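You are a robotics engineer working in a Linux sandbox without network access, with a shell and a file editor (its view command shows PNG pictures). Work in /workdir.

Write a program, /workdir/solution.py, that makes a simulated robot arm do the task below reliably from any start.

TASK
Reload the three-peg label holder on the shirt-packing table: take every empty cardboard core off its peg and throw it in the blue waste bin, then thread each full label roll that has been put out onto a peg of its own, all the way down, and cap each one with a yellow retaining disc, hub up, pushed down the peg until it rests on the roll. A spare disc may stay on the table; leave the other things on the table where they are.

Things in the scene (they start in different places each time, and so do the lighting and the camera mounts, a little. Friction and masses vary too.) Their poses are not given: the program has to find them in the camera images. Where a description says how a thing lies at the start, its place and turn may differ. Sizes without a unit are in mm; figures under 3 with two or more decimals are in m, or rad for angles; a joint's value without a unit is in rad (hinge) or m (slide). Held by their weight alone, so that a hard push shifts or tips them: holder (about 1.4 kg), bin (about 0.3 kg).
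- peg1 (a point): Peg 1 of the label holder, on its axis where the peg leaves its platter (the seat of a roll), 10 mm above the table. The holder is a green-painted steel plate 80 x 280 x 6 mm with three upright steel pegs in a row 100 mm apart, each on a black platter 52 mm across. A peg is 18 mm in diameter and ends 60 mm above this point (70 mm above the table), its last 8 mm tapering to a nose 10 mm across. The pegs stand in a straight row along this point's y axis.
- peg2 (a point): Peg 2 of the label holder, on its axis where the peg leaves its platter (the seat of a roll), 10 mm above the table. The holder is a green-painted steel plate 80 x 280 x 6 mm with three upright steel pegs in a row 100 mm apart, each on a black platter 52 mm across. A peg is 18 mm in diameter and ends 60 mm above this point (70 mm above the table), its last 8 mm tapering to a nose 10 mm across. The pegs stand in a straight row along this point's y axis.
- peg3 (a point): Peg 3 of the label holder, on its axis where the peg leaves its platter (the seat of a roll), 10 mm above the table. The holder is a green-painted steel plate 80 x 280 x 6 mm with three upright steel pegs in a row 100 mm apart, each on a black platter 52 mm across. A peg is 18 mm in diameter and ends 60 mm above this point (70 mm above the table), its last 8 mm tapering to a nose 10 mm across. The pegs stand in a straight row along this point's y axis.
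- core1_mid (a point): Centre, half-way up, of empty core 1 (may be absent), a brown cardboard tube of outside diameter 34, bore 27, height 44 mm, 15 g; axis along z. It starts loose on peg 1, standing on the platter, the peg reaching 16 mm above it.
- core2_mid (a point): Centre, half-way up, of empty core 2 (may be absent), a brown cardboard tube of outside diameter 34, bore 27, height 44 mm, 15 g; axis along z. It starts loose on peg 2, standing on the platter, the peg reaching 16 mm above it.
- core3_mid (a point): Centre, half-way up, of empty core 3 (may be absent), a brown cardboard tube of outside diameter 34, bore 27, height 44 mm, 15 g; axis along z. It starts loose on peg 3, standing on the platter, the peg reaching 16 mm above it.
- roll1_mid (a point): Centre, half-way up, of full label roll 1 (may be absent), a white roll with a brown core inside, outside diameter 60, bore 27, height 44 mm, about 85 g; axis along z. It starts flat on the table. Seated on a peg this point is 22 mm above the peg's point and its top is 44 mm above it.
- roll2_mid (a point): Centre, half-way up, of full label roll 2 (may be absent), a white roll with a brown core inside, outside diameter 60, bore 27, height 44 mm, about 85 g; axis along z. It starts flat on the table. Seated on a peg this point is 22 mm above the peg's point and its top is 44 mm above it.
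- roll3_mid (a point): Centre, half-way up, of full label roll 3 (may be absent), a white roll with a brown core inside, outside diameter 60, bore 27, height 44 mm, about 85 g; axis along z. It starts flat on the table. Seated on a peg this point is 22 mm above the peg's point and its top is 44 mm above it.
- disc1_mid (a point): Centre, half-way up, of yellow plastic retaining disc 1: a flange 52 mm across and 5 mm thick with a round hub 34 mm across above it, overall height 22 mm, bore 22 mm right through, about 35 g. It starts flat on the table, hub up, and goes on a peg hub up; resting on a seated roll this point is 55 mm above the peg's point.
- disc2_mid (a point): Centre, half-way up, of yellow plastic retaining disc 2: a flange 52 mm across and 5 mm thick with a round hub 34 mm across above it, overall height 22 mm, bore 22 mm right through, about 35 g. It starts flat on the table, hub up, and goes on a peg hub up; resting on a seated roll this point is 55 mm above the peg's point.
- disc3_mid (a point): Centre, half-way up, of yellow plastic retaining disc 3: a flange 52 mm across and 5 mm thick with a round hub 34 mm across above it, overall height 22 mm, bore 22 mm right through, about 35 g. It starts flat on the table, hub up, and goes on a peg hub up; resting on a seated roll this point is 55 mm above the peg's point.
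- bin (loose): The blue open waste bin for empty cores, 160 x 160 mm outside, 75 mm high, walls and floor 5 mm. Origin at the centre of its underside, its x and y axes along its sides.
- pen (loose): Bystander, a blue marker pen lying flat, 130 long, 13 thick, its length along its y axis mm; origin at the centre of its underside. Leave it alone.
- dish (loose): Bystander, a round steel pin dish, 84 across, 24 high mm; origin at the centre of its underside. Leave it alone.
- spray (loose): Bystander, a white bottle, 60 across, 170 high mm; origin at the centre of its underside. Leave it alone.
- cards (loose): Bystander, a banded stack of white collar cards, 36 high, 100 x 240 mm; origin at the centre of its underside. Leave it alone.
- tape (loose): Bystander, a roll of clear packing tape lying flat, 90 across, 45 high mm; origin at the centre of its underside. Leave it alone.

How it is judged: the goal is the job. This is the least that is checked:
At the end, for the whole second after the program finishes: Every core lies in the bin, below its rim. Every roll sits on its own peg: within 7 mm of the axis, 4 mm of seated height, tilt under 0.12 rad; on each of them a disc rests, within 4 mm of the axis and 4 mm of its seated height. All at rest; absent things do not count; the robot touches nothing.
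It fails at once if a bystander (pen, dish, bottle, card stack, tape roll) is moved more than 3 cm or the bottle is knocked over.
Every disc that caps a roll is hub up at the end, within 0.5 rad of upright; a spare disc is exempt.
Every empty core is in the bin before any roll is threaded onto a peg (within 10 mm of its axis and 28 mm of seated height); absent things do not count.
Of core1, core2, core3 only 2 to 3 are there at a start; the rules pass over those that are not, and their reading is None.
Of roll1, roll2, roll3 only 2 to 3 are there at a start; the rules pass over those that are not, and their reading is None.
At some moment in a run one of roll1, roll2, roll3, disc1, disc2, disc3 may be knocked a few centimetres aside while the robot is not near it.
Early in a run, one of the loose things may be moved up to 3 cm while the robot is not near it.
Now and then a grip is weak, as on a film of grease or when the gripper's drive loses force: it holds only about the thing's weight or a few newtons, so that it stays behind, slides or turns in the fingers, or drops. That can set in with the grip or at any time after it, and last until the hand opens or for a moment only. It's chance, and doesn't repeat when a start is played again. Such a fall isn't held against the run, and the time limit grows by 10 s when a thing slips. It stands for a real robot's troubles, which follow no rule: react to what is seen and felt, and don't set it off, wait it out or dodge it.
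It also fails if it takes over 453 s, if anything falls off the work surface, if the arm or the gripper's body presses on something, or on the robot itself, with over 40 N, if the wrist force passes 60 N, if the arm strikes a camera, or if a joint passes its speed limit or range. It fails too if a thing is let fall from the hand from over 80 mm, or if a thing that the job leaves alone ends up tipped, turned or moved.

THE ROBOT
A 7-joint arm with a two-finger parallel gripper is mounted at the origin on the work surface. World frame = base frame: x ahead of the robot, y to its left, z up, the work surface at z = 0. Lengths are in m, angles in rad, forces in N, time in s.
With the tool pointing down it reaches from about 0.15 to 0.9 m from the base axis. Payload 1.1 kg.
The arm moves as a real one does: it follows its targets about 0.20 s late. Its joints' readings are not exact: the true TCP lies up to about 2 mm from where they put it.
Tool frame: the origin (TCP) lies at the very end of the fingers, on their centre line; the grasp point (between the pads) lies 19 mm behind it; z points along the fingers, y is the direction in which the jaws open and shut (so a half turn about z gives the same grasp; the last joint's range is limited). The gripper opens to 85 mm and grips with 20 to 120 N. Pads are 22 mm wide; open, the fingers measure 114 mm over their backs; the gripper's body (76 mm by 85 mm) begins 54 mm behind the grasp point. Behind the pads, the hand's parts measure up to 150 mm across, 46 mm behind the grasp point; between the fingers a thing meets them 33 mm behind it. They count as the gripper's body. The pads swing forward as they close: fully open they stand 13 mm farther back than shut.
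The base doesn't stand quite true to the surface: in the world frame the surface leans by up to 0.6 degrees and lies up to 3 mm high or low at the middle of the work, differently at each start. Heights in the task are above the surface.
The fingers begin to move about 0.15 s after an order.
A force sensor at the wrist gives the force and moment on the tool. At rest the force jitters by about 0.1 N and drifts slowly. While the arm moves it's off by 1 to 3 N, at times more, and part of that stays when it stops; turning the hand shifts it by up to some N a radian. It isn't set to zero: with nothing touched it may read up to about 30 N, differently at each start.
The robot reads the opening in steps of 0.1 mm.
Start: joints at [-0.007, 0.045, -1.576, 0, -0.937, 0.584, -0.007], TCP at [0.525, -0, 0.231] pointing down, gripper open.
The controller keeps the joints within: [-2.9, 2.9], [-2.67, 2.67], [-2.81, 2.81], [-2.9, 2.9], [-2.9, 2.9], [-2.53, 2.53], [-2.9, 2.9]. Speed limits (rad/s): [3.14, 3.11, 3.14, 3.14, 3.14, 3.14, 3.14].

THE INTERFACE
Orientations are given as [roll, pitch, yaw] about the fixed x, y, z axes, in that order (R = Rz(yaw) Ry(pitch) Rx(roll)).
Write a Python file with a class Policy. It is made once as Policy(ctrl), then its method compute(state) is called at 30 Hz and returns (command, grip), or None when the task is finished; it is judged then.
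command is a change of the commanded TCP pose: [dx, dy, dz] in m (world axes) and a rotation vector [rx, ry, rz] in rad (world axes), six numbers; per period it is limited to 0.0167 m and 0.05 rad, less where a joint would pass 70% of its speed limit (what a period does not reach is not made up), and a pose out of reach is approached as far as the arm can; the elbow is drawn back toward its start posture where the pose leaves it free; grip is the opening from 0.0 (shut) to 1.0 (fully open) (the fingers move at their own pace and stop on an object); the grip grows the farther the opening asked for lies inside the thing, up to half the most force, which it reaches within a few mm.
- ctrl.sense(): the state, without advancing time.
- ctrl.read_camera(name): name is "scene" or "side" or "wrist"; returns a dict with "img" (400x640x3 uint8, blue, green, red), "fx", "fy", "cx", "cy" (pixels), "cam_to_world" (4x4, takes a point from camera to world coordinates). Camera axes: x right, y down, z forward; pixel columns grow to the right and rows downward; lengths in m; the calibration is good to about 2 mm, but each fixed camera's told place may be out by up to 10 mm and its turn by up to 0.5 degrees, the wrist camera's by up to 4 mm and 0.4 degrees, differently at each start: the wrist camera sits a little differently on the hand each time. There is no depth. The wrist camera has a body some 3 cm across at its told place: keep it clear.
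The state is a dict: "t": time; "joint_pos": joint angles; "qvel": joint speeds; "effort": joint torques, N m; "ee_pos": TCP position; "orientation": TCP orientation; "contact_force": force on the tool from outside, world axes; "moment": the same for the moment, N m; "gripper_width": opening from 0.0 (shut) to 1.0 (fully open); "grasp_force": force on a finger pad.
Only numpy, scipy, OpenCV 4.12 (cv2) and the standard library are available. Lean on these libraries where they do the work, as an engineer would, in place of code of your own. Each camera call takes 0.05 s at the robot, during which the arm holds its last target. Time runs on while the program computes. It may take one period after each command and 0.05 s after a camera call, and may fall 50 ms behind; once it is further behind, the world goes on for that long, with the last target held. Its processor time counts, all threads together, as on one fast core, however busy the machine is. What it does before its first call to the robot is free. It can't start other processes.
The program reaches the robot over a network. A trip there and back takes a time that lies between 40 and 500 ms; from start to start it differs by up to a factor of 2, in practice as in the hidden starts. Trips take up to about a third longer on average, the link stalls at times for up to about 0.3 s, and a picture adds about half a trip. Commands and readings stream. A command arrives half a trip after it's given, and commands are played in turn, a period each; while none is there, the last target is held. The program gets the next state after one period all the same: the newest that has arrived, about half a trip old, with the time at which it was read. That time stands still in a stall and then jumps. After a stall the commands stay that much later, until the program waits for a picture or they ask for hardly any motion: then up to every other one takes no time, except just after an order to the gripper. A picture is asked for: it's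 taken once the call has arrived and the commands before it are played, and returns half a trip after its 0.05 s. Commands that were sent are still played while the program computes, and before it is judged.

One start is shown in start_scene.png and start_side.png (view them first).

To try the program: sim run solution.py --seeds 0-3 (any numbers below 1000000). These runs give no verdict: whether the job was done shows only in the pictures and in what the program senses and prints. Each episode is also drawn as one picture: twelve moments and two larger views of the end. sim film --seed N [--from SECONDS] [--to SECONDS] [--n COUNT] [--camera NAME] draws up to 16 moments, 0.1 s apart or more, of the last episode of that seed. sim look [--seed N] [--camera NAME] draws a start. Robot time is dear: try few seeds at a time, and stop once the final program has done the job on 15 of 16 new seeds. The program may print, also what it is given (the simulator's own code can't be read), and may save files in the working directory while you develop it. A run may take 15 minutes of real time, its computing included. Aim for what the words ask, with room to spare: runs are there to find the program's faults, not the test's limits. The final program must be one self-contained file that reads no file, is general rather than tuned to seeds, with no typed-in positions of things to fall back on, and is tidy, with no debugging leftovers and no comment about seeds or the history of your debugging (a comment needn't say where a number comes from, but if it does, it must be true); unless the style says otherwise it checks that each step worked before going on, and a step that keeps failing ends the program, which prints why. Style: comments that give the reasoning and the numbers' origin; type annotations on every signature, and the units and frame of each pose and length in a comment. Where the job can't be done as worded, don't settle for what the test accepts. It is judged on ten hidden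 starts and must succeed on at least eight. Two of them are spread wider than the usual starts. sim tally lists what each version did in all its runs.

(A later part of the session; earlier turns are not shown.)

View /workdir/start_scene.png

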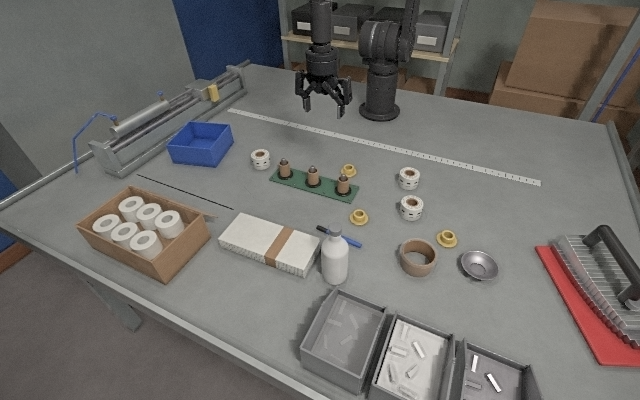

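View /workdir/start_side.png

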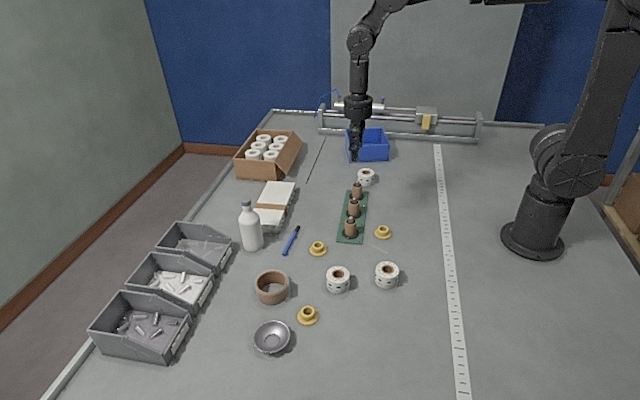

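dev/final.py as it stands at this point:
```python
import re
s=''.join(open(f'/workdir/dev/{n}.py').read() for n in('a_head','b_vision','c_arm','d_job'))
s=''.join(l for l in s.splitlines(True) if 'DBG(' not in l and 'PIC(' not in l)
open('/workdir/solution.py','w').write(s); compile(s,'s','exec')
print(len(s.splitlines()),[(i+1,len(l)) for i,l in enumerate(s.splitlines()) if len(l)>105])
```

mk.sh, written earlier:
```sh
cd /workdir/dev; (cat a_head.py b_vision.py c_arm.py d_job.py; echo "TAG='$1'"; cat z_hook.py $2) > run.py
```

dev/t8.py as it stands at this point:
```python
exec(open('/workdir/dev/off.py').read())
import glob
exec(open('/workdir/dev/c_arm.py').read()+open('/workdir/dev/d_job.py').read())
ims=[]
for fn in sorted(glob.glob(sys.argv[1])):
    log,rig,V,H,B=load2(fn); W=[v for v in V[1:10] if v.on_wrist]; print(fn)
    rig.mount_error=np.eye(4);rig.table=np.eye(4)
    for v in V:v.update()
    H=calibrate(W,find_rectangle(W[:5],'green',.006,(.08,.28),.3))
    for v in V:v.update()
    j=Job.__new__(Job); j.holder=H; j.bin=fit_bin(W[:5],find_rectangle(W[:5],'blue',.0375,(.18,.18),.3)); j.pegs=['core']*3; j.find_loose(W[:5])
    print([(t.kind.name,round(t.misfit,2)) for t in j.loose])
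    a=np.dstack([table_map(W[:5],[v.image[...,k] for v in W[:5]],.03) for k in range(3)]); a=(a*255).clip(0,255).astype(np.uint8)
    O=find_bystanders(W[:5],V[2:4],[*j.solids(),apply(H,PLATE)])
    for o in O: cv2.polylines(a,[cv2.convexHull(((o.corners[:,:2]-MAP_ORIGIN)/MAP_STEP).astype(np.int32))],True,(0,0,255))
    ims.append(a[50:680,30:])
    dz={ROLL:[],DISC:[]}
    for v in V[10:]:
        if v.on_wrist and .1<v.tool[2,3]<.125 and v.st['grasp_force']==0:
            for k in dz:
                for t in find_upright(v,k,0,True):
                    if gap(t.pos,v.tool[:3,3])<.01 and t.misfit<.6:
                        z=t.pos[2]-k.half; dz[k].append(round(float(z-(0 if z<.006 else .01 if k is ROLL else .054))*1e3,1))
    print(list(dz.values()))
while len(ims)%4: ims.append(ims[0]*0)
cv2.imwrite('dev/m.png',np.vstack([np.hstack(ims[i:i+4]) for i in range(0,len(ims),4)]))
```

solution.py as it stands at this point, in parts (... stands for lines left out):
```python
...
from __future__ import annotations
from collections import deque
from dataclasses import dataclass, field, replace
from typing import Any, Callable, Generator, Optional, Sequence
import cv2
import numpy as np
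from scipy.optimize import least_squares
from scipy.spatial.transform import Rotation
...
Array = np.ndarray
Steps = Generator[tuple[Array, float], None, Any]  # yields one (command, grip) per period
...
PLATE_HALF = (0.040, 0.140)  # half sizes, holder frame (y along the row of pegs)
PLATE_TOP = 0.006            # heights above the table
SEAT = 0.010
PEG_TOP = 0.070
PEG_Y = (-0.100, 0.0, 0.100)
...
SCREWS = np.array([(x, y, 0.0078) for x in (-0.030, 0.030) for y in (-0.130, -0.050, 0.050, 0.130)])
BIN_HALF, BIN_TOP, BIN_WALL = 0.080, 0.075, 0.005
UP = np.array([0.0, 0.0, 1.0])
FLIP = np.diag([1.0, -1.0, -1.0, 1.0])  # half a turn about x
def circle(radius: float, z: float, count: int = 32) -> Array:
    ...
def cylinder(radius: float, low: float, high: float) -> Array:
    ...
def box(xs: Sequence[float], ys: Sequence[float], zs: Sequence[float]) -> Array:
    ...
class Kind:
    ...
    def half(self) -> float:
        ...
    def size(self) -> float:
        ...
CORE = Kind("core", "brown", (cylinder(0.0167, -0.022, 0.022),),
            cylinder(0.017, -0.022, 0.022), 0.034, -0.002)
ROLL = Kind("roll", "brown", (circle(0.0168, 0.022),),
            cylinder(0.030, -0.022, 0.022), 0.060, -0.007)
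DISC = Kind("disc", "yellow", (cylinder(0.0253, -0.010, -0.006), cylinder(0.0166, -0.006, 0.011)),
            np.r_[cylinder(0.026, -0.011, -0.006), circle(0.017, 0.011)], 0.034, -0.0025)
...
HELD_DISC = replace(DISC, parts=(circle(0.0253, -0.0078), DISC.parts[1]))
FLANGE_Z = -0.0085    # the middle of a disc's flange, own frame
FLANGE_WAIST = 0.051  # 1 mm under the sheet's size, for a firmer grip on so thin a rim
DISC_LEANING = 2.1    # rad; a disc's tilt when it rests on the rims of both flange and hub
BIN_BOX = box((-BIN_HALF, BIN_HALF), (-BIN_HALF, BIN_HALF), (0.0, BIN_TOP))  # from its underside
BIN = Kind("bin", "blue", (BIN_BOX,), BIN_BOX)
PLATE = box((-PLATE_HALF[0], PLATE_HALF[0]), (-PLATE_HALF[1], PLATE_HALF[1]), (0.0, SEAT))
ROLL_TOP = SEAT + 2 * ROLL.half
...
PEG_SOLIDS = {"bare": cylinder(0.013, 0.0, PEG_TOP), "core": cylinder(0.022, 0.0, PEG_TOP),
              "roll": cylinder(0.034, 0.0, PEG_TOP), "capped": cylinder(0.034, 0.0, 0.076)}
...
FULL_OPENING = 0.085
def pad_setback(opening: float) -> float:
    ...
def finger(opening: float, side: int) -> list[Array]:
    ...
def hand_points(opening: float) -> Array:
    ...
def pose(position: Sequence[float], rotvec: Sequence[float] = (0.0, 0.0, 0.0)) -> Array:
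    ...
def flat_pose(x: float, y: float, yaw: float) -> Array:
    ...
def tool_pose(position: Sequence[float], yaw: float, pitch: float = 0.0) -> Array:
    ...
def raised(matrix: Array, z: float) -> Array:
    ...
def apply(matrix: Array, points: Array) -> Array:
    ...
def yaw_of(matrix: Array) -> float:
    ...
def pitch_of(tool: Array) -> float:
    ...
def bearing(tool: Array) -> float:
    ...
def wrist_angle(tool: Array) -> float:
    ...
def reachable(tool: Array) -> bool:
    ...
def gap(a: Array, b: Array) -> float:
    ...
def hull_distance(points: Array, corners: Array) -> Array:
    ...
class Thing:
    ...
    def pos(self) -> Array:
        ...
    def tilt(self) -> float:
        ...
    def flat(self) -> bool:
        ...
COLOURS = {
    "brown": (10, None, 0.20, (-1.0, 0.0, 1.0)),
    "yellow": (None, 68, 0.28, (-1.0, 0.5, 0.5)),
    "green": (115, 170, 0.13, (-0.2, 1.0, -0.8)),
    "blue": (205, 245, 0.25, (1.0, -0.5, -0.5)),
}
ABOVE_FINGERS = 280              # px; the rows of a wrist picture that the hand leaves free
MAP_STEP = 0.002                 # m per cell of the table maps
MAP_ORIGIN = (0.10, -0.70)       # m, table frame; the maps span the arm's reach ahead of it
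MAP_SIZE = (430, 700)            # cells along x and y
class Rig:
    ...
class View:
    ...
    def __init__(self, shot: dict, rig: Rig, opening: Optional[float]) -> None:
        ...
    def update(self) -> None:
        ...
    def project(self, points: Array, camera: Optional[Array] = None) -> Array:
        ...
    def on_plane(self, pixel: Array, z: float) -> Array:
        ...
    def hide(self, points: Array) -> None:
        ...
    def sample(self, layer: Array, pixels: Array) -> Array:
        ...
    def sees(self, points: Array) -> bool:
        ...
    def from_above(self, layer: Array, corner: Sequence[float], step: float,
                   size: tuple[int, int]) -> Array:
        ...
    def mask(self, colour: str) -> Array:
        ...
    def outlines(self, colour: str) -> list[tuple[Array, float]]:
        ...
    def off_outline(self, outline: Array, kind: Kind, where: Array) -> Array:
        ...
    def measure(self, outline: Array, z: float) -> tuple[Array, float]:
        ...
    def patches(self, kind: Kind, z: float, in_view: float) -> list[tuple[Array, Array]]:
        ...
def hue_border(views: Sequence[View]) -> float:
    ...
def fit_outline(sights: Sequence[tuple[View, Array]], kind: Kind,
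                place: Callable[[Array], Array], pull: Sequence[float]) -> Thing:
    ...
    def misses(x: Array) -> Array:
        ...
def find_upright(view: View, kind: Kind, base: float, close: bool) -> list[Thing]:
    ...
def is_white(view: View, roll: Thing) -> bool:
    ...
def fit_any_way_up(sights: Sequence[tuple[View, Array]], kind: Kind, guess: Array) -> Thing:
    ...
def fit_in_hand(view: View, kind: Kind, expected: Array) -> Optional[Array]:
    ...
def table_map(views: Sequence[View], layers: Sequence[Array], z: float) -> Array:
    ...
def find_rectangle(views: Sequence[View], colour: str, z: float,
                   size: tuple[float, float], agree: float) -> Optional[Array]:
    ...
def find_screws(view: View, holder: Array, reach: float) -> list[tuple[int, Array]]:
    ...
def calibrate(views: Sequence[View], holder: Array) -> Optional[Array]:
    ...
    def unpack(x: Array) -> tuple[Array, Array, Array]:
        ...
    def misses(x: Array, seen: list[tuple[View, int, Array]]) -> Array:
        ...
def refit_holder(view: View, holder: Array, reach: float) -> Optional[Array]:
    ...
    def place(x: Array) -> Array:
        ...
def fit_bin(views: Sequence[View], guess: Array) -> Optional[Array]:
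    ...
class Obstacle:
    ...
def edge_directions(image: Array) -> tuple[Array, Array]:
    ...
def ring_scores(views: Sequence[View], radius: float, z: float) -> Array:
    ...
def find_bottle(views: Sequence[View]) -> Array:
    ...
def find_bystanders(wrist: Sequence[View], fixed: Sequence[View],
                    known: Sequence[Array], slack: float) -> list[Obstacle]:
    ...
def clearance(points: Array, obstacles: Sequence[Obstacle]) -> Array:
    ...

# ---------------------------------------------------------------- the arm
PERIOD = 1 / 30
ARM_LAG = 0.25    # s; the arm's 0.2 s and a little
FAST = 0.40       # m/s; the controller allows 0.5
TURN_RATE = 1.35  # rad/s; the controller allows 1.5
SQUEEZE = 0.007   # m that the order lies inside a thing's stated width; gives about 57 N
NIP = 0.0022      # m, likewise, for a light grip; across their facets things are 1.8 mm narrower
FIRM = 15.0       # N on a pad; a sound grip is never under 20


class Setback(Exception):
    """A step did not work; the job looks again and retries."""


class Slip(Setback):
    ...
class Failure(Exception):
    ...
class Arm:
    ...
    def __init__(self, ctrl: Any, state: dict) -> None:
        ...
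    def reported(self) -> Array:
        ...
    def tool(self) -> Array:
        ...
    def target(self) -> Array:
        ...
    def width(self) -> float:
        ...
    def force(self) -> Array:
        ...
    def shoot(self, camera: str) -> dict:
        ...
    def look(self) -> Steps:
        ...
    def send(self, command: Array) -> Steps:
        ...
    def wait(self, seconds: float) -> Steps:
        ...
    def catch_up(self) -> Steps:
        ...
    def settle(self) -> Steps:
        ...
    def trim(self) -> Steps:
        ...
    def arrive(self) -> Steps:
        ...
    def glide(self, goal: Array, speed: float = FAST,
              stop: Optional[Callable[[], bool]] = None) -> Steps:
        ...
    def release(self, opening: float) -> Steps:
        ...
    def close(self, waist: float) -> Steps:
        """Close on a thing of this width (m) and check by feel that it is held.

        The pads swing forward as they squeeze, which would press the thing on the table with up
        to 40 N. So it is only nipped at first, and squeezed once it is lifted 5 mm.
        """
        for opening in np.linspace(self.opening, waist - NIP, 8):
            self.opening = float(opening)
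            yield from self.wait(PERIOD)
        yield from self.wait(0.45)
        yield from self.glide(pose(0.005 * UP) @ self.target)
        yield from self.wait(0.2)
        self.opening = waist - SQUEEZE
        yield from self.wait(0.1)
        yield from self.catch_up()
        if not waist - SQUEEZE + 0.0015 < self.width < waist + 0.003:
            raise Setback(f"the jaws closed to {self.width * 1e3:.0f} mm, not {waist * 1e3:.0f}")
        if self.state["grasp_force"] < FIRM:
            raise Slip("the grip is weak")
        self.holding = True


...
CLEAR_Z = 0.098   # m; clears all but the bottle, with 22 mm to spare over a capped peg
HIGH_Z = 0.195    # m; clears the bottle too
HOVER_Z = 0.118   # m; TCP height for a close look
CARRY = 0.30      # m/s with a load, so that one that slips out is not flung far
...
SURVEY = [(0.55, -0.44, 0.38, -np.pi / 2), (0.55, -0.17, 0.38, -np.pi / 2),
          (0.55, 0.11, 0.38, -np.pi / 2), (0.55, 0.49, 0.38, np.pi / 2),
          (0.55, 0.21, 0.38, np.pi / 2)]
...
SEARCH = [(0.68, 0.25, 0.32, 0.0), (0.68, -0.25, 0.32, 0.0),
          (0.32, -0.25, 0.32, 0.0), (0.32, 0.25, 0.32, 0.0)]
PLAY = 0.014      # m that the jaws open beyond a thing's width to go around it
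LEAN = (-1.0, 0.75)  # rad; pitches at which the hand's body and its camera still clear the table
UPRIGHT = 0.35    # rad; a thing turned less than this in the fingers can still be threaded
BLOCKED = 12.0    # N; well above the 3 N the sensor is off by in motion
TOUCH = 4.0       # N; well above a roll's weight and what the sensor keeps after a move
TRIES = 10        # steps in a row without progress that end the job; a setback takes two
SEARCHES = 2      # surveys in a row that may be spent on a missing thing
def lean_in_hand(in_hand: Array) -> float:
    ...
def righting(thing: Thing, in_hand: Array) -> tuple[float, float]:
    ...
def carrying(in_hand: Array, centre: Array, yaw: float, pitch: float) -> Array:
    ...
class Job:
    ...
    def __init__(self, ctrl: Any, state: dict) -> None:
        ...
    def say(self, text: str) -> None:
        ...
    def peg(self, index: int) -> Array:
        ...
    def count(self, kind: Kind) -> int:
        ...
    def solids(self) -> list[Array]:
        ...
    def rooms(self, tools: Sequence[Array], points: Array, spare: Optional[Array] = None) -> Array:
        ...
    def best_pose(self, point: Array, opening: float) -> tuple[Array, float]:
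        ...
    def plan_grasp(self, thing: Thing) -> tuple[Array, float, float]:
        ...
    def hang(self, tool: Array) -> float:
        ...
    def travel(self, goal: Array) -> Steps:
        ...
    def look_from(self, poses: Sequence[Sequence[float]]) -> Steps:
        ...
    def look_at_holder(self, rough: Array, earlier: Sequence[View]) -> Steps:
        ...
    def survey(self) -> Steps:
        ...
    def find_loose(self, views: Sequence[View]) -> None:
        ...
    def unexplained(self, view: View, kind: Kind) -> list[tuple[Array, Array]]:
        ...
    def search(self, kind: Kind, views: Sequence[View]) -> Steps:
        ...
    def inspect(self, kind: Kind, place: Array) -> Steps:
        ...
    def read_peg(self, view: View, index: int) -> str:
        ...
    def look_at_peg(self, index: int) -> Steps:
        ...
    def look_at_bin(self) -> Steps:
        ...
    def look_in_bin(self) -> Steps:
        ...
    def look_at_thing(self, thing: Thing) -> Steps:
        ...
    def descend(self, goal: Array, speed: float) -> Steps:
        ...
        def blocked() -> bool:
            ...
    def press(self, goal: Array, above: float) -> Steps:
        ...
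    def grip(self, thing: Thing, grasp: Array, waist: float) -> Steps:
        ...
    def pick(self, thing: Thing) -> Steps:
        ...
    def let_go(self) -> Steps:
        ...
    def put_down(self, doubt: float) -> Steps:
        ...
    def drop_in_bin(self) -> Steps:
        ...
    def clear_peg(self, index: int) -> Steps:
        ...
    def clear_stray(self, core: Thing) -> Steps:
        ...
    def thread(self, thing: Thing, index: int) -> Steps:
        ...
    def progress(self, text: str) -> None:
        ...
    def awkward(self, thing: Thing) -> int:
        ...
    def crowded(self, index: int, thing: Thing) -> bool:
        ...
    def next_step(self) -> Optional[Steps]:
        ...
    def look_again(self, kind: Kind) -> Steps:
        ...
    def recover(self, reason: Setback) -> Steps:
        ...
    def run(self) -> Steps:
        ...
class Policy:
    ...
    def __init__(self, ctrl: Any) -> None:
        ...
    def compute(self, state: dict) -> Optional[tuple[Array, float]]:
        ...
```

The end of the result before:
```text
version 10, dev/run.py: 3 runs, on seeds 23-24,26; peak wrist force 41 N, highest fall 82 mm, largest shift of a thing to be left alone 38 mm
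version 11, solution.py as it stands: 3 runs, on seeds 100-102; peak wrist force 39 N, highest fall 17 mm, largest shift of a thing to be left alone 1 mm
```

```bash
cd /workdir && cat dev/an.py; cat dev/mk.sh; for f in dev/log/e_*.pkl dev/log/b_94981.pkl; do echo $f; python3 dev/an.py $f | head -30; done
```

```text
import pickle,sys,numpy as np,cv2
np.set_printoptions(precision=1,suppress=True,linewidth=170)
L,P,_=pickle.load(open(sys.argv[1],'rb')); L=L[1:]
F=np.array([s['contact_force'] for s,_,_ in L]); T=np.array([s['t'] for s,_,_ in L]); F-=np.median(F,0); n=np.linalg.norm(F,axis=1)
print(len(P),'pictures')
if len(sys.argv)==2:
    i=0
    while i<len(n):
        if n[i]>11:
            j=i
            while j<len(n) and n[j]>7: j+=1
            k=i+np.argmax(n[i:j]); s=L[k][0]; print(round(T[i],1),round(T[j-1],1),F[k],'z',round(s['ee_pos'][2]*1e3,1),'w',round(s['gripper_width']*85,1),round(s['grasp_force'],1)); i=j
        i+=1
else:
    for k in np.flatnonzero((T>float(sys.argv[2]))&(T<float(sys.argv[3])))[::int(sys.argv[4])]:
        s,sent,o=L[k]; print(round(T[k],2),s['ee_pos']*1e3,sent[:3,3]*1e3,F[k],'w',round(s['gripper_width']*85,1),round(o*1e3,1),'gf',round(s['grasp_force'],1))
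cd /workdir/dev; (cat a_head.py b_vision.py c_arm.py d_job.py; echo "TAG='$1'"; cat z_hook.py $2) > run.py
dev/log/e_11769.pkl
79 pictures
87.3 88.1 [ 0.9  0.4 11.9] z 32.8 w 31.4 55.6
140.2 140.9 [-2.9 -1.7 22.1] z 15.7 w 58.1 56.4
181.3 181.9 [-2.8  1.8 19.7] z 18.8 w 57.7 31.6
202.2 202.8 [-5.9  5.3 20.8] z 20.4 w 58.3 58.0
224.5 225.0 [-2.6 -0.8 14.1] z 15.5 w 57.9 27.8
236.3 237.2 [-3.6 -1.9 13.6] z 26.8 w 57.0 65.1
244.9 245.5 [-1.9 -0.7 18.2] z 10.5 w 31.9 43.1
287.4 288.0 [-1.4 -0.9 16.7] z 9.3 w 31.8 36.5
308.5 309.1 [-1.8 -1.7 17.8] z 9.2 w 31.9 46.7
dev/log/e_30341.pkl
76 pictures
26.8 27.4 [-1.9  0.7 14.2] z 29.6 w 31.9 41.1
76.7 77.4 [-1.   0.6 12.4] z 29.2 w 31.8 36.7
125.4 126.0 [-6.5 -2.3 41. ] z 14.5 w 58.5 54.9
155.4 156.0 [-7.2 -1.7 39.5] z 14.2 w 58.3 52.8
172.3 173.0 [-3.8  1.5 23. ] z 15.6 w 57.7 32.7
181.7 182.3 [-2.3 -0.2 12.1] z 25.3 w 56.9 65.0
189.3 189.9 [-3.6 -1.3 21.1] z 7.0 w 31.9 44.0
227.1 227.7 [-3.8 -0.1 21.8] z 8.3 w 31.8 39.5
243.6 244.2 [-3.6 -1.4 21.4] z 7.5 w 31.9 43.3
dev/log/e_80450.pkl
65 pictures
26.3 27.4 [-1.8  0.2 14.7] z 29.0 w 32.0 49.5
77.6 78.4 [-2.9 -0.4 16.1] z 30.5 w 32.2 53.1
110.7 111.4 [-4.7  0.3 31. ] z 14.4 w 57.9 42.8
139.8 140.4 [-7.7  0.6 38.4] z 14.7 w 58.3 55.4
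155.1 155.7 [-3.2 -1.1 23.7] z 15.9 w 57.7 35.4
171.0 171.5 [-3.  -2.4 24.7] z 16.2 w 57.8 39.0
181.5 182.2 [-3.1  1.  13.5] z 24.3 w 57.1 65.1
188.7 189.3 [-3.6 -0.8 23.1] z 9.4 w 32.0 49.6
205.4 205.9 [-1.6  0.6 16.2] z 5.7 w 31.7 35.0
222.3 223.1 [-1.7 -1.3 17.6] z 11.0 w 31.9 45.0
232.1 232.9 [-3.2 -1.  14. ] z 63.2 w 31.2 60.6
dev/log/b_94981.pkl
48 pictures
29.0 29.0 [-0.6 -0.  14.2] z 28.9 w 31.1 58.1
35.4 35.4 [-2.1  0.5 11.5] z 28.8 w 31.0 58.3
42.0 42.9 [-2.2  0.5 12.8] z 28.8 w 31.0 58.9
58.3 59.4 [-3.   0.2 17. ] z 28.8 w 31.8 57.9
75.3 76.2 [-3.  -1.  16.9] z 28.6 w 31.8 57.9
112.5 113.6 [-6.7  2.9 34.2] z 8.9 w 58.6 56.8
132.6 133.6 [-5.3 -3.2 25.7] z 8.9 w 57.1 59.0
151.6 152.7 [-5.3 -1.9 36.2] z 8.5 w 58.0 55.9
163.1 163.4 [-2.6 -1.3 11.1] z 21.2 w 57.7 65.1
171.7 172.8 [-4.3 -1.3 26.7] z 4.9 w 31.4 57.1
189.9 190.9 [-1.9  0.2 27.4] z 4.4 w 30.9 57.1
200.9 201.8 [-4.6 -0.1 13.5] z 60.8 w 30.8 60.7
210.4 211.5 [-3.  -2.7 22.8] z 4.7 w 31.8 57.4
```

```bash
cd /workdir && python3 dev/an.py dev/log/e_30341.pkl 124.2 126.6 2; echo; python3 dev/an.py dev/log/e_30341.pkl 171.2 173.6 2; echo;  python3 dev/an.py dev/log/e_30341.pkl 188.2 190.6 2
```

```text
76 pictures
124.22 [416.1 145.2  43.2] [417.2 144.7  14. ] [-1.6  0.2 -1.3] w 74.1 74.0 gf 0.0
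124.28 [416.8 145.4  39.8] [417.2 144.7  14. ] [-1.1  0.4 -0.6] w 74.1 74.0 gf 0.0
124.33 [417.6 145.7  36.5] [417.2 144.7  14. ] [0.1 0.3 0.5] w 74.1 74.0 gf 0.0
124.4 [417.9 145.7  31. ] [417.2 144.7  14. ] [ 0.4  1.2 -0.4] w 74.1 74.0 gf 0.0
124.42 [417.7 145.6  28.8] [417.2 144.7  14. ] [0.9 0.3 0.1] w 74.1 74.0 gf 0.0
124.48 [417.3 145.4  24.5] [417.2 144.7  14. ] [ 0.8 -0.7 -0.1] w 74.1 74.0 gf 0.0
124.54 [416.8 145.1  19.7] [417.2 144.7  14. ] [-1.  -0.5 -1.2] w 74.1 74.0 gf 0.0
124.68 [416.7 144.9  15.2] [417.2 144.7  14. ] [ 0.3 -0.2 -0.4] w 74.1 74.0 gf 0.0
124.74 [417.  145.   14.8] [417.2 144.7  14. ] [ 0.5  0.5 -0.3] w 74.1 69.1 gf 0.0
124.81 [417.3 145.   14.6] [417.2 144.7  14. ] [0.  0.4 0.4] w 74.1 64.3 gf 0.0
124.82 [417.3 145.1  14.6] [417.2 144.7  14. ] [0.3 0.3 0.3] w 74.1 59.4 gf 0.0
124.86 [417.3 145.1  14.6] [417.2 144.7  14. ] [0.2 0.2 0. ] w 74.1 57.0 gf 0.0
124.92 [417.5 145.1  14.5] [417.2 144.7  14. ] [ 0.3  0.1 -0. ] w 74.1 57.0 gf 0.0
125.01 [417.4 145.1  14.4] [417.2 144.7  14. ] [ 0.2 -0.   0.3] w 74.1 57.0 gf 0.0
125.14 [417.3 145.   14.2] [417.2 144.7  14. ] [0.4 0.3 0.2] w 73.5 57.0 gf 0.0
125.2 [417.3 145.   14.2] [417.2 144.7  14. ] [0.6 0.4 0.2] w 69.8 57.0 gf 0.0
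125.27 [417.2 145.   14.1] [417.2 144.7  14. ] [0.4 0.3 0.1] w 64.9 57.0 gf 0.0
125.34 [417.3 145.   14.2] [417.2 144.7  14. ] [-2.3 -1.4 10.6] w 60.0 57.0 gf 13.7
125.41 [417.3 145.   14.5] [417.2 144.7  14.5] [-7.9 -2.5 39.8] w 58.3 57.0 gf 55.2
125.48 [417.3 145.   14.5] [417.2 144.7  17.3] [-7.8 -2.4 40. ] w 58.3 57.0 gf 55.2
125.54 [417.3 145.   14.5] [417.2 144.7  19. ] [-7.8 -2.3 40. ] w 58.3 57.0 gf 55.2
125.61 [417.3 145.   14.5] [417.2 144.7  19. ] [-7.9 -2.3 40.1] w 58.3 57.0 gf 55.2
125.68 [417.3 145.   14.5] [417.2 144.7  19. ] [-8.  -2.3 40. ] w 58.3 57.0 gf 55.2
125.74 [417.3 145.   14.5] [417.2 144.7  19. ] [-7.9 -2.2 39.9] w 58.3 57.0 gf 55.2
125.81 [417.3 145.   14.5] [417.2 144.7  19. ] [-7.7 -2.3 39.9] w 58.3 53.0 gf 55.2
125.88 [417.3 145.   14.6] [417.2 144.7  19. ] [-5.8 -1.7 31.3] w 58.1 53.0 gf 57.1
125.94 [417.3 145.   14.8] [417.2 144.7  19. ] [-2.6 -1.2 13.1] w 58.0 53.0 gf 57.9
125.98 [417.3 145.   14.9] [417.2 144.7  19. ] [-1.2 -0.8  6.2] w 58.0 53.0 gf 58.0
126.05 [417.3 145.   14.9] [417.2 144.7  19. ] [ 0.3 -0.   1.3] w 58.0 53.0 gf 58.1
126.14 [416.6 144.8  15.1] [417.2 144.7  19. ] [-0.   0.  -1.3] w 58.0 53.0 gf 58.1
126.21 [416.1 144.6  15.6] [417.2 144.7  19. ] [ 0.4  0.3 -1.1] w 57.9 53.0 gf 65.8
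126.23 [415.9 144.6  15.8] [417.2 144.7  19. ] [ 0.   0.2 -0.9] w 57.8 53.0 gf 64.1
126.33 [415.7 144.5  16.6] [417.2 144.7  19. ] [-0.3 -0.1 -1. ] w 57.8 53.0 gf 64.1
126.38 [415.6 144.4  16.9] [417.2 144.7  19. ] [-0.2  0.1 -0.9] w 57.8 53.0 gf 64.1
126.44 [415.7 144.5  17.3] [417.2 144.7  19. ] [-0.3  0.7 -1. ] w 57.8 53.0 gf 64.1
126.53 [416.3 144.7  18. ] [417.2 144.7  19. ] [-0.1  0.2 -0.9] w 57.8 53.0 gf 64.1

76 pictures
171.21 [ 481.5 -239.7   28.5] [ 481.7 -240.1   15.3] [ 0.2 -0.5 -0.3] w 73.9 74.0 gf 0.0
171.28 [ 481.7 -239.8   23.6] [ 481.7 -240.1   15.3] [-0.4 -0.3 -0.4] w 73.9 74.0 gf 0.0
171.33 [ 481.6 -239.7   20.2] [ 481.7 -240.1   15.3] [ 0.6  0.2 -0.3] w 73.9 74.0 gf 0.0
171.4 [ 481.4 -239.7   17.7] [ 481.7 -240.1   15.3] [ 0.3 -0.4  0.1] w 73.9 74.0 gf 0.0
171.47 [ 481.6 -239.8   16.6] [ 481.7 -240.1   15.3] [-0.3 -0.   0.2] w 73.9 74.0 gf 0.0
171.53 [ 481.9 -239.9   16.2] [ 481.7 -240.1   15.3] [ 0.  -0.1  0.5] w 73.9 74.0 gf 0.0
171.61 [ 482.  -239.9   16. ] [ 481.7 -240.1   15.3] [-0.  -0.   0.5] w 73.9 74.0 gf 0.0
171.68 [ 482.  -239.9   15.9] [ 481.7 -240.1   15.3] [-0.3 -0.   0.3] w 73.9 69.1 gf 0.0
171.72 [ 482.1 -240.    15.8] [ 481.7 -240.1   15.3] [-0.1 -0.   0.6] w 73.9 64.3 gf 0.0
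171.79 [ 482.  -239.9   15.8] [ 481.7 -240.1   15.3] [-0.2 -0.1  0.4] w 73.9 59.4 gf 0.0
171.88 [ 481.9 -239.9   15.6] [ 481.7 -240.1   15.3] [-0.4 -0.1  0.7] w 73.9 57.0 gf 0.0
171.94 [ 481.9 -239.9   15.5] [ 481.7 -240.1   15.3] [-0.1 -0.1  0.5] w 73.9 57.0 gf 0.0
171.96 [ 481.8 -239.8   15.5] [ 481.7 -240.1   15.3] [-0.2 -0.1  0.3] w 73.9 57.0 gf 0.0
171.99 [ 481.8 -239.8   15.4] [ 481.7 -240.1   15.3] [-0.4 -0.1  0.3] w 73.9 57.0 gf 0.0
172.06 [ 481.8 -239.8   15.4] [ 481.7 -240.1   15.3] [-0.2 -0.4  0.3] w 72.1 57.0 gf 0.0
172.18 [ 481.8 -239.8   15.4] [ 481.7 -240.1   15.3] [-0.3 -0.4  0.3] w 64.0 57.0 gf 0.0
172.25 [ 481.8 -239.8   15.4] [ 481.7 -240.1   15.3] [-0.3 -0.4  0.5] w 59.1 57.0 gf 0.0
172.3 [ 481.9 -239.9   15.6] [ 481.7 -240.1   15.8] [-3.6  1.7 21.8] w 57.7 57.0 gf 33.3
172.3 [ 481.9 -239.9   15.6] [ 481.7 -240.1   18.6] [-3.6  1.7 21.8] w 57.7 57.0 gf 33.3
172.46 [ 481.9 -239.9   15.6] [ 481.7 -240.1   20.3] [-3.7  1.7 22.7] w 57.7 57.0 gf 33.5
172.53 [ 482.  -239.9   15.7] [ 481.7 -240.1   20.3] [-3.7  1.8 22.6] w 57.7 57.0 gf 33.5
172.6 [ 481.9 -239.9   15.6] [ 481.7 -240.1   20.3] [-3.8  1.7 22.8] w 57.7 57.0 gf 33.5
172.68 [ 481.9 -239.9   15.6] [ 481.7 -240.1   20.3] [-3.7  1.8 22.8] w 57.7 57.0 gf 33.5
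172.73 [ 481.9 -239.9   15.6] [ 481.7 -240.1   20.3] [-3.8  1.7 22.7] w 57.7 53.0 gf 33.5
172.73 [ 481.9 -239.9   15.6] [ 481.7 -240.1   20.3] [-3.8  1.7 22.7] w 57.7 53.0 gf 33.5
172.78 [ 482.  -239.9   15.6] [ 481.7 -240.1   20.3] [-3.7  1.7 22.6] w 57.7 53.0 gf 33.5
172.84 [ 482.  -239.9   15.6] [ 481.7 -240.1   20.3] [-3.7  1.7 22.7] w 57.7 53.0 gf 33.5
172.99 [ 481.9 -239.9   15.7] [ 481.7 -240.1   20.3] [-1.8  0.7  6.2] w 57.6 53.0 gf 33.9
173.01 [ 481.9 -239.9   15.8] [ 481.7 -240.1   20.3] [-1.7  0.6  5.6] w 57.6 53.0 gf 33.9
173.08 [ 481.9 -239.9   15.8] [ 481.7 -240.1   20.3] [-0.5 -0.3  2.9] w 57.6 53.0 gf 34.0
173.16 [ 481.4 -239.7   16. ] [ 481.7 -240.1   20.3] [ 0.2 -0.5  0.4] w 56.9 53.0 gf 63.8
173.22 [ 480.8 -239.3   16.5] [ 481.7 -240.1   20.3] [ 0.5  0.4 -0.6] w 56.9 53.0 gf 63.8
173.34 [ 480.5 -239.2   17.7] [ 481.7 -240.1   20.3] [ 0.1  0.3 -0.5] w 56.9 53.0 gf 63.8
173.41 [ 480.4 -239.2   18.1] [ 481.7 -240.1   20.9] [ 0.3 -0.2 -0.4] w 56.9 53.0 gf 63.8
173.48 [ 480.5 -239.2   18.6] [ 481.7 -240.1   25.5] [ 0.8  0.4 -0.5] w 56.9 53.0 gf 63.8
173.5 [ 480.6 -239.3   18.8] [ 481.8 -240.1   33.6] [ 0.5  0.4 -0.7] w 56.9 53.0 gf 63.8
173.57 [ 481.  -239.6   19.3] [ 481.8 -240.    44.5] [ 0.2 -0.2 -0.5] w 56.9 53.0 gf 63.8

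76 pictures
188.22 [486.2 235.4  21.5] [486.5 235.1   6.8] [ 0.1 -0.6 -1.2] w 48.0 48.0 gf 0.0
188.28 [486.1 235.4  15.7] [486.5 235.1   6.8] [-0.1  0.1 -0.6] w 48.0 48.0 gf 0.0
188.4 [486.  235.4   9.6] [486.5 235.1   6.8] [ 0.9  0.2 -0. ] w 48.0 48.0 gf 0.0
188.48 [486.3 235.5   8.2] [486.5 235.1   6.8] [-0.7  0.1  0.2] w 48.0 48.0 gf 0.0
188.54 [486.5 235.6   7.7] [486.5 235.1   6.8] [-0.2  0.3  0.3] w 48.0 48.0 gf 0.0
188.58 [486.6 235.6   7.6] [486.5 235.1   6.8] [-0.3 -0.1  0. ] w 48.0 48.0 gf 0.0
188.64 [486.8 235.7   7.5] [486.5 235.1   6.8] [-0.2  0.   0.3] w 48.0 43.1 gf 0.0
188.72 [486.7 235.7   7.3] [486.5 235.1   6.8] [-0.1  0.4  0.4] w 48.0 38.3 gf 0.0
188.78 [486.7 235.7   7.2] [486.5 235.1   6.8] [-0.   0.4  0.4] w 48.0 33.4 gf 0.0
188.88 [486.6 235.6   7.1] [486.5 235.1   6.8] [0.1 0.1 0.2] w 48.0 31.0 gf 0.0
188.94 [486.5 235.6   7. ] [486.5 235.1   6.8] [-0.   0.4  0.2] w 48.0 31.0 gf 0.0
188.95 [486.5 235.6   7. ] [486.5 235.1   6.8] [0.2 0.4 0.3] w 48.0 31.0 gf 0.0
189.07 [486.4 235.6   6.9] [486.5 235.1   6.8] [0.2 0.4 0.3] w 48.0 31.0 gf 0.0
189.14 [486.4 235.6   6.8] [486.5 235.1   6.8] [-0.   0.4  0.2] w 42.8 31.0 gf 0.0
189.21 [486.4 235.6   6.8] [486.5 235.1   6.8] [0.2 0.4 0.3] w 38.0 31.0 gf 0.0
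189.24 [486.4 235.6   6.8] [486.5 235.1   6.8] [ 0.2 -0.   0.7] w 35.5 31.0 gf 0.3
189.31 [486.5 235.6   7. ] [486.5 235.1   7.3] [-3.5 -1.1 21. ] w 32.0 31.0 gf 43.2
189.38 [486.5 235.6   7. ] [486.5 235.1  10. ] [-3.8 -1.4 21. ] w 31.9 31.0 gf 44.0
189.45 [486.6 235.6   7.1] [486.5 235.1  11.8] [-3.6 -1.4 21.1] w 31.9 31.0 gf 44.0
189.52 [486.5 235.6   7. ] [486.5 235.1  11.8] [-3.6 -1.2 20.9] w 31.9 31.0 gf 44.0
189.59 [486.6 235.6   7. ] [486.5 235.1  11.8] [-3.7 -1.1 21.1] w 31.9 31.0 gf 44.0
189.61 [486.6 235.6   7. ] [486.5 235.1  11.8] [-3.6 -1.3 21.1] w 31.9 31.0 gf 44.0
189.64 [486.5 235.6   7. ] [486.5 235.1  11.8] [-3.6 -1.2 20.9] w 31.9 27.0 gf 44.0
189.71 [486.5 235.6   7. ] [486.5 235.1  11.8] [-3.5 -1.2 20.9] w 31.9 27.0 gf 44.0
189.88 [486.5 235.6   7.1] [486.5 235.1  11.8] [-2.9 -1.  12.9] w 31.9 27.0 gf 43.6
189.94 [486.6 235.6   7.2] [486.5 235.1  11.8] [-1.1 -0.2  5.1] w 31.9 27.0 gf 43.3
189.99 [486.6 235.7   7.2] [486.5 235.1  11.8] [-0.9 -0.2  3.5] w 31.9 27.0 gf 43.3
190.04 [486.5 235.7   7.2] [486.5 235.1  11.8] [ 0.4  0.6 -0.1] w 31.9 27.0 gf 43.1
190.11 [485.8 235.3   7.5] [486.5 235.1  11.8] [ 0.4 -0.1 -0.2] w 31.9 27.0 gf 43.1
190.2 [485.3 235.    8.4] [486.5 235.1  11.8] [-0.3  0.1 -0.2] w 31.1 27.0 gf 59.4
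190.28 [485.2 235.    9.2] [486.5 235.1  11.8] [ 0.2 -0.  -0.4] w 31.1 27.0 gf 59.4
190.34 [485.2 235.    9.7] [486.5 235.1  12.4] [ 0.2 -0.  -0.5] w 31.1 27.0 gf 59.4
190.39 [485.1 235.   10. ] [486.5 235.2  16.9] [ 0.2 -0.3 -0.9] w 31.1 27.0 gf 59.4
190.46 [485.3 235.   10.5] [486.6 235.2  25.1] [ 0.2  0.1 -0.8] w 31.1 27.0 gf 59.4
190.52 [485.7 235.3  10.9] [486.6 235.2  35.9] [-0.  -0.3 -0.5] w 31.1 27.0 gf 59.4
190.59 [486.1 235.4  11.2] [486.7 235.3  48.4] [-0.   0.  -0.7] w 31.1 27.0 gf 59.4
```

```bash
cd /workdir && python3 - <<'EOF'
p='dev/c_arm.py'; s=open(p).read()
for a,b in [('''NIP = 0.0022      # m, likewise, for a light grip; across their facets things are 1.8 mm narrower
''','''NIPS = (0.0007, 0.0020)  # m, likewise, for a light grip across a thing's corners, or its facets
NIPPED = 8.0      # N on a pad; ten times a roll's weight
'''),
('''        to 40 N. So it is only nipped at first, and squeezed once it is lifted 5 mm.
        """
        for opening in np.linspace(self.opening, waist - NIP, 8):
            self.opening = float(opening)
            yield from self.wait(PERIOD)
        yield from self.wait(0.45)
''','''        to 40 N. So it is only nipped at first, by feel, and squeezed once it is lifted 5 mm.
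        """
        for opening in np.linspace(self.opening, waist - NIPS[0], 8):
            self.opening = float(opening)
            yield from self.wait(PERIOD)
        yield from self.wait(0.15)
        yield from self.catch_up()
        if self.state["grasp_force"] < NIPPED:
            self.opening = waist - NIPS[1]
            yield from self.wait(0.2)
''')]:
    assert s.count(a)==1; s=s.replace(a,b)
open(p,'w').write(s)
EOF
python3 dev/final.py; grep -n "NIP" solution.py; time sim run solution.py --seeds 103-106
```

```text
1555 []
750:NIPS = (0.0007, 0.0020)  # m, likewise, for a light grip across a thing's corners, or its facets
751:NIPPED = 8.0      # N on a pad; ten times a roll's weight
909:        for opening in np.linspace(self.opening, waist - NIPS[0], 8):
914:        if self.state["grasp_force"] < NIPPED:
915:            self.opening = waist - NIPS[1]
seed 103: ran (190.17 s, 3.2 s of it while the program computed)
  peaks (forces smoothed over 0.04 s; joint_speed as a share of its limit): {'wrist_N': 18.3, 'joint_speed': 0.44}
  printed:
      20.9 s  pegs: core, core, core; on the table: disc, roll, roll, disc, roll, disc
      36.1 s  1 of 3 cores in the bin
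      51.1 s  2 of 3 cores in the bin
      66.7 s  3 of 3 cores in the bin
      84.7 s  pegs: bare, bare, bare; on the table: roll, roll, disc, roll, disc, disc
     101.7 s  roll on peg 3
     118.2 s  roll on peg 2
     134.8 s  roll on peg 1
     150.7 s  disc on peg 3
     168.3 s  disc on peg 2
     186.3 s  disc on peg 1
     188.7 s  done; pegs: capped, capped, capped; 3 cores in the bin
seed 104: ran (184.37 s, 4.08 s of it while the program computed)
  peaks (forces smoothed over 0.04 s; joint_speed as a share of its limit): {'wrist_N': 16.54, 'joint_speed': 0.42}
  printed:
      23.9 s  pegs: core, core, core; on the table: disc, roll, disc, disc, roll
      40.5 s  1 of 3 cores in the bin
      57.2 s  2 of 3 cores in the bin
      64.8 s  setback: the grip is weak
      82.1 s  3 of 3 cores in the bin
     102.3 s  pegs: bare, bare, bare; on the table: disc, roll, disc, roll, disc
     122.3 s  roll on peg 3
     142.1 s  roll on peg 2
     159.9 s  disc on peg 2
     180.1 s  disc on peg 3
     182.8 s  done; pegs: bare, capped, capped; 3 cores in the bin
seed 105: ran (149.69 s, 3.59 s of it while the program computed)
  peaks (forces smoothed over 0.04 s; joint_speed as a share of its limit): {'wrist_N': 16.86, 'joint_speed': 0.4}
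  printed:
      22.1 s  pegs: bare, core, core; on the table: roll, roll, disc, disc, disc
      38.0 s  1 of 2 cores in the bin
      54.3 s  2 of 2 cores in the bin
      73.4 s  pegs: bare, bare, bare; on the table: roll, roll, disc, disc, disc
      92.7 s  roll on peg 3
     111.9 s  roll on peg 1
     129.6 s  disc on peg 3
     145.8 s  disc on peg 1
     148.1 s  done; pegs: capped, bare, capped; 2 cores in the bin
seed 106: ran (179.2 s, 5.23 s of it while the program computed)
  peaks (forces smoothed over 0.04 s; joint_speed as a share of its limit): {'wrist_N': 17.46, 'joint_speed': 0.47}
  printed:
      21.3 s  pegs: core, core, bare; on the table: roll, roll, disc, disc, disc
      36.6 s  1 of 2 cores in the bin
      52.5 s  2 of 2 cores in the bin
      70.2 s  pegs: bare, bare, core; on the table: roll, disc, roll, disc, disc
      88.7 s  3 of 3 cores in the bin
     106.5 s  pegs: bare, bare, bare; on the table: disc, roll, roll, disc, disc
     125.1 s  roll on peg 3
     142.9 s  roll on peg 2
     159.4 s  disc on peg 3
     175.8 s  disc on peg 2
     177.6 s  done; pegs: bare, capped, capped; 3 cores in the bin
seed 103 drawn, picture: /workdir/pics/film_25_103.png
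seed 104 drawn, picture: /workdir/pics/film_25_104.png
seed 105 drawn, picture: /workdir/pics/film_25_105.png
seed 106 drawn, picture: /workdir/pics/film_25_106.png
4 run

real	6m58.415s
user	0m0.035s
sys	0m0.004s
```

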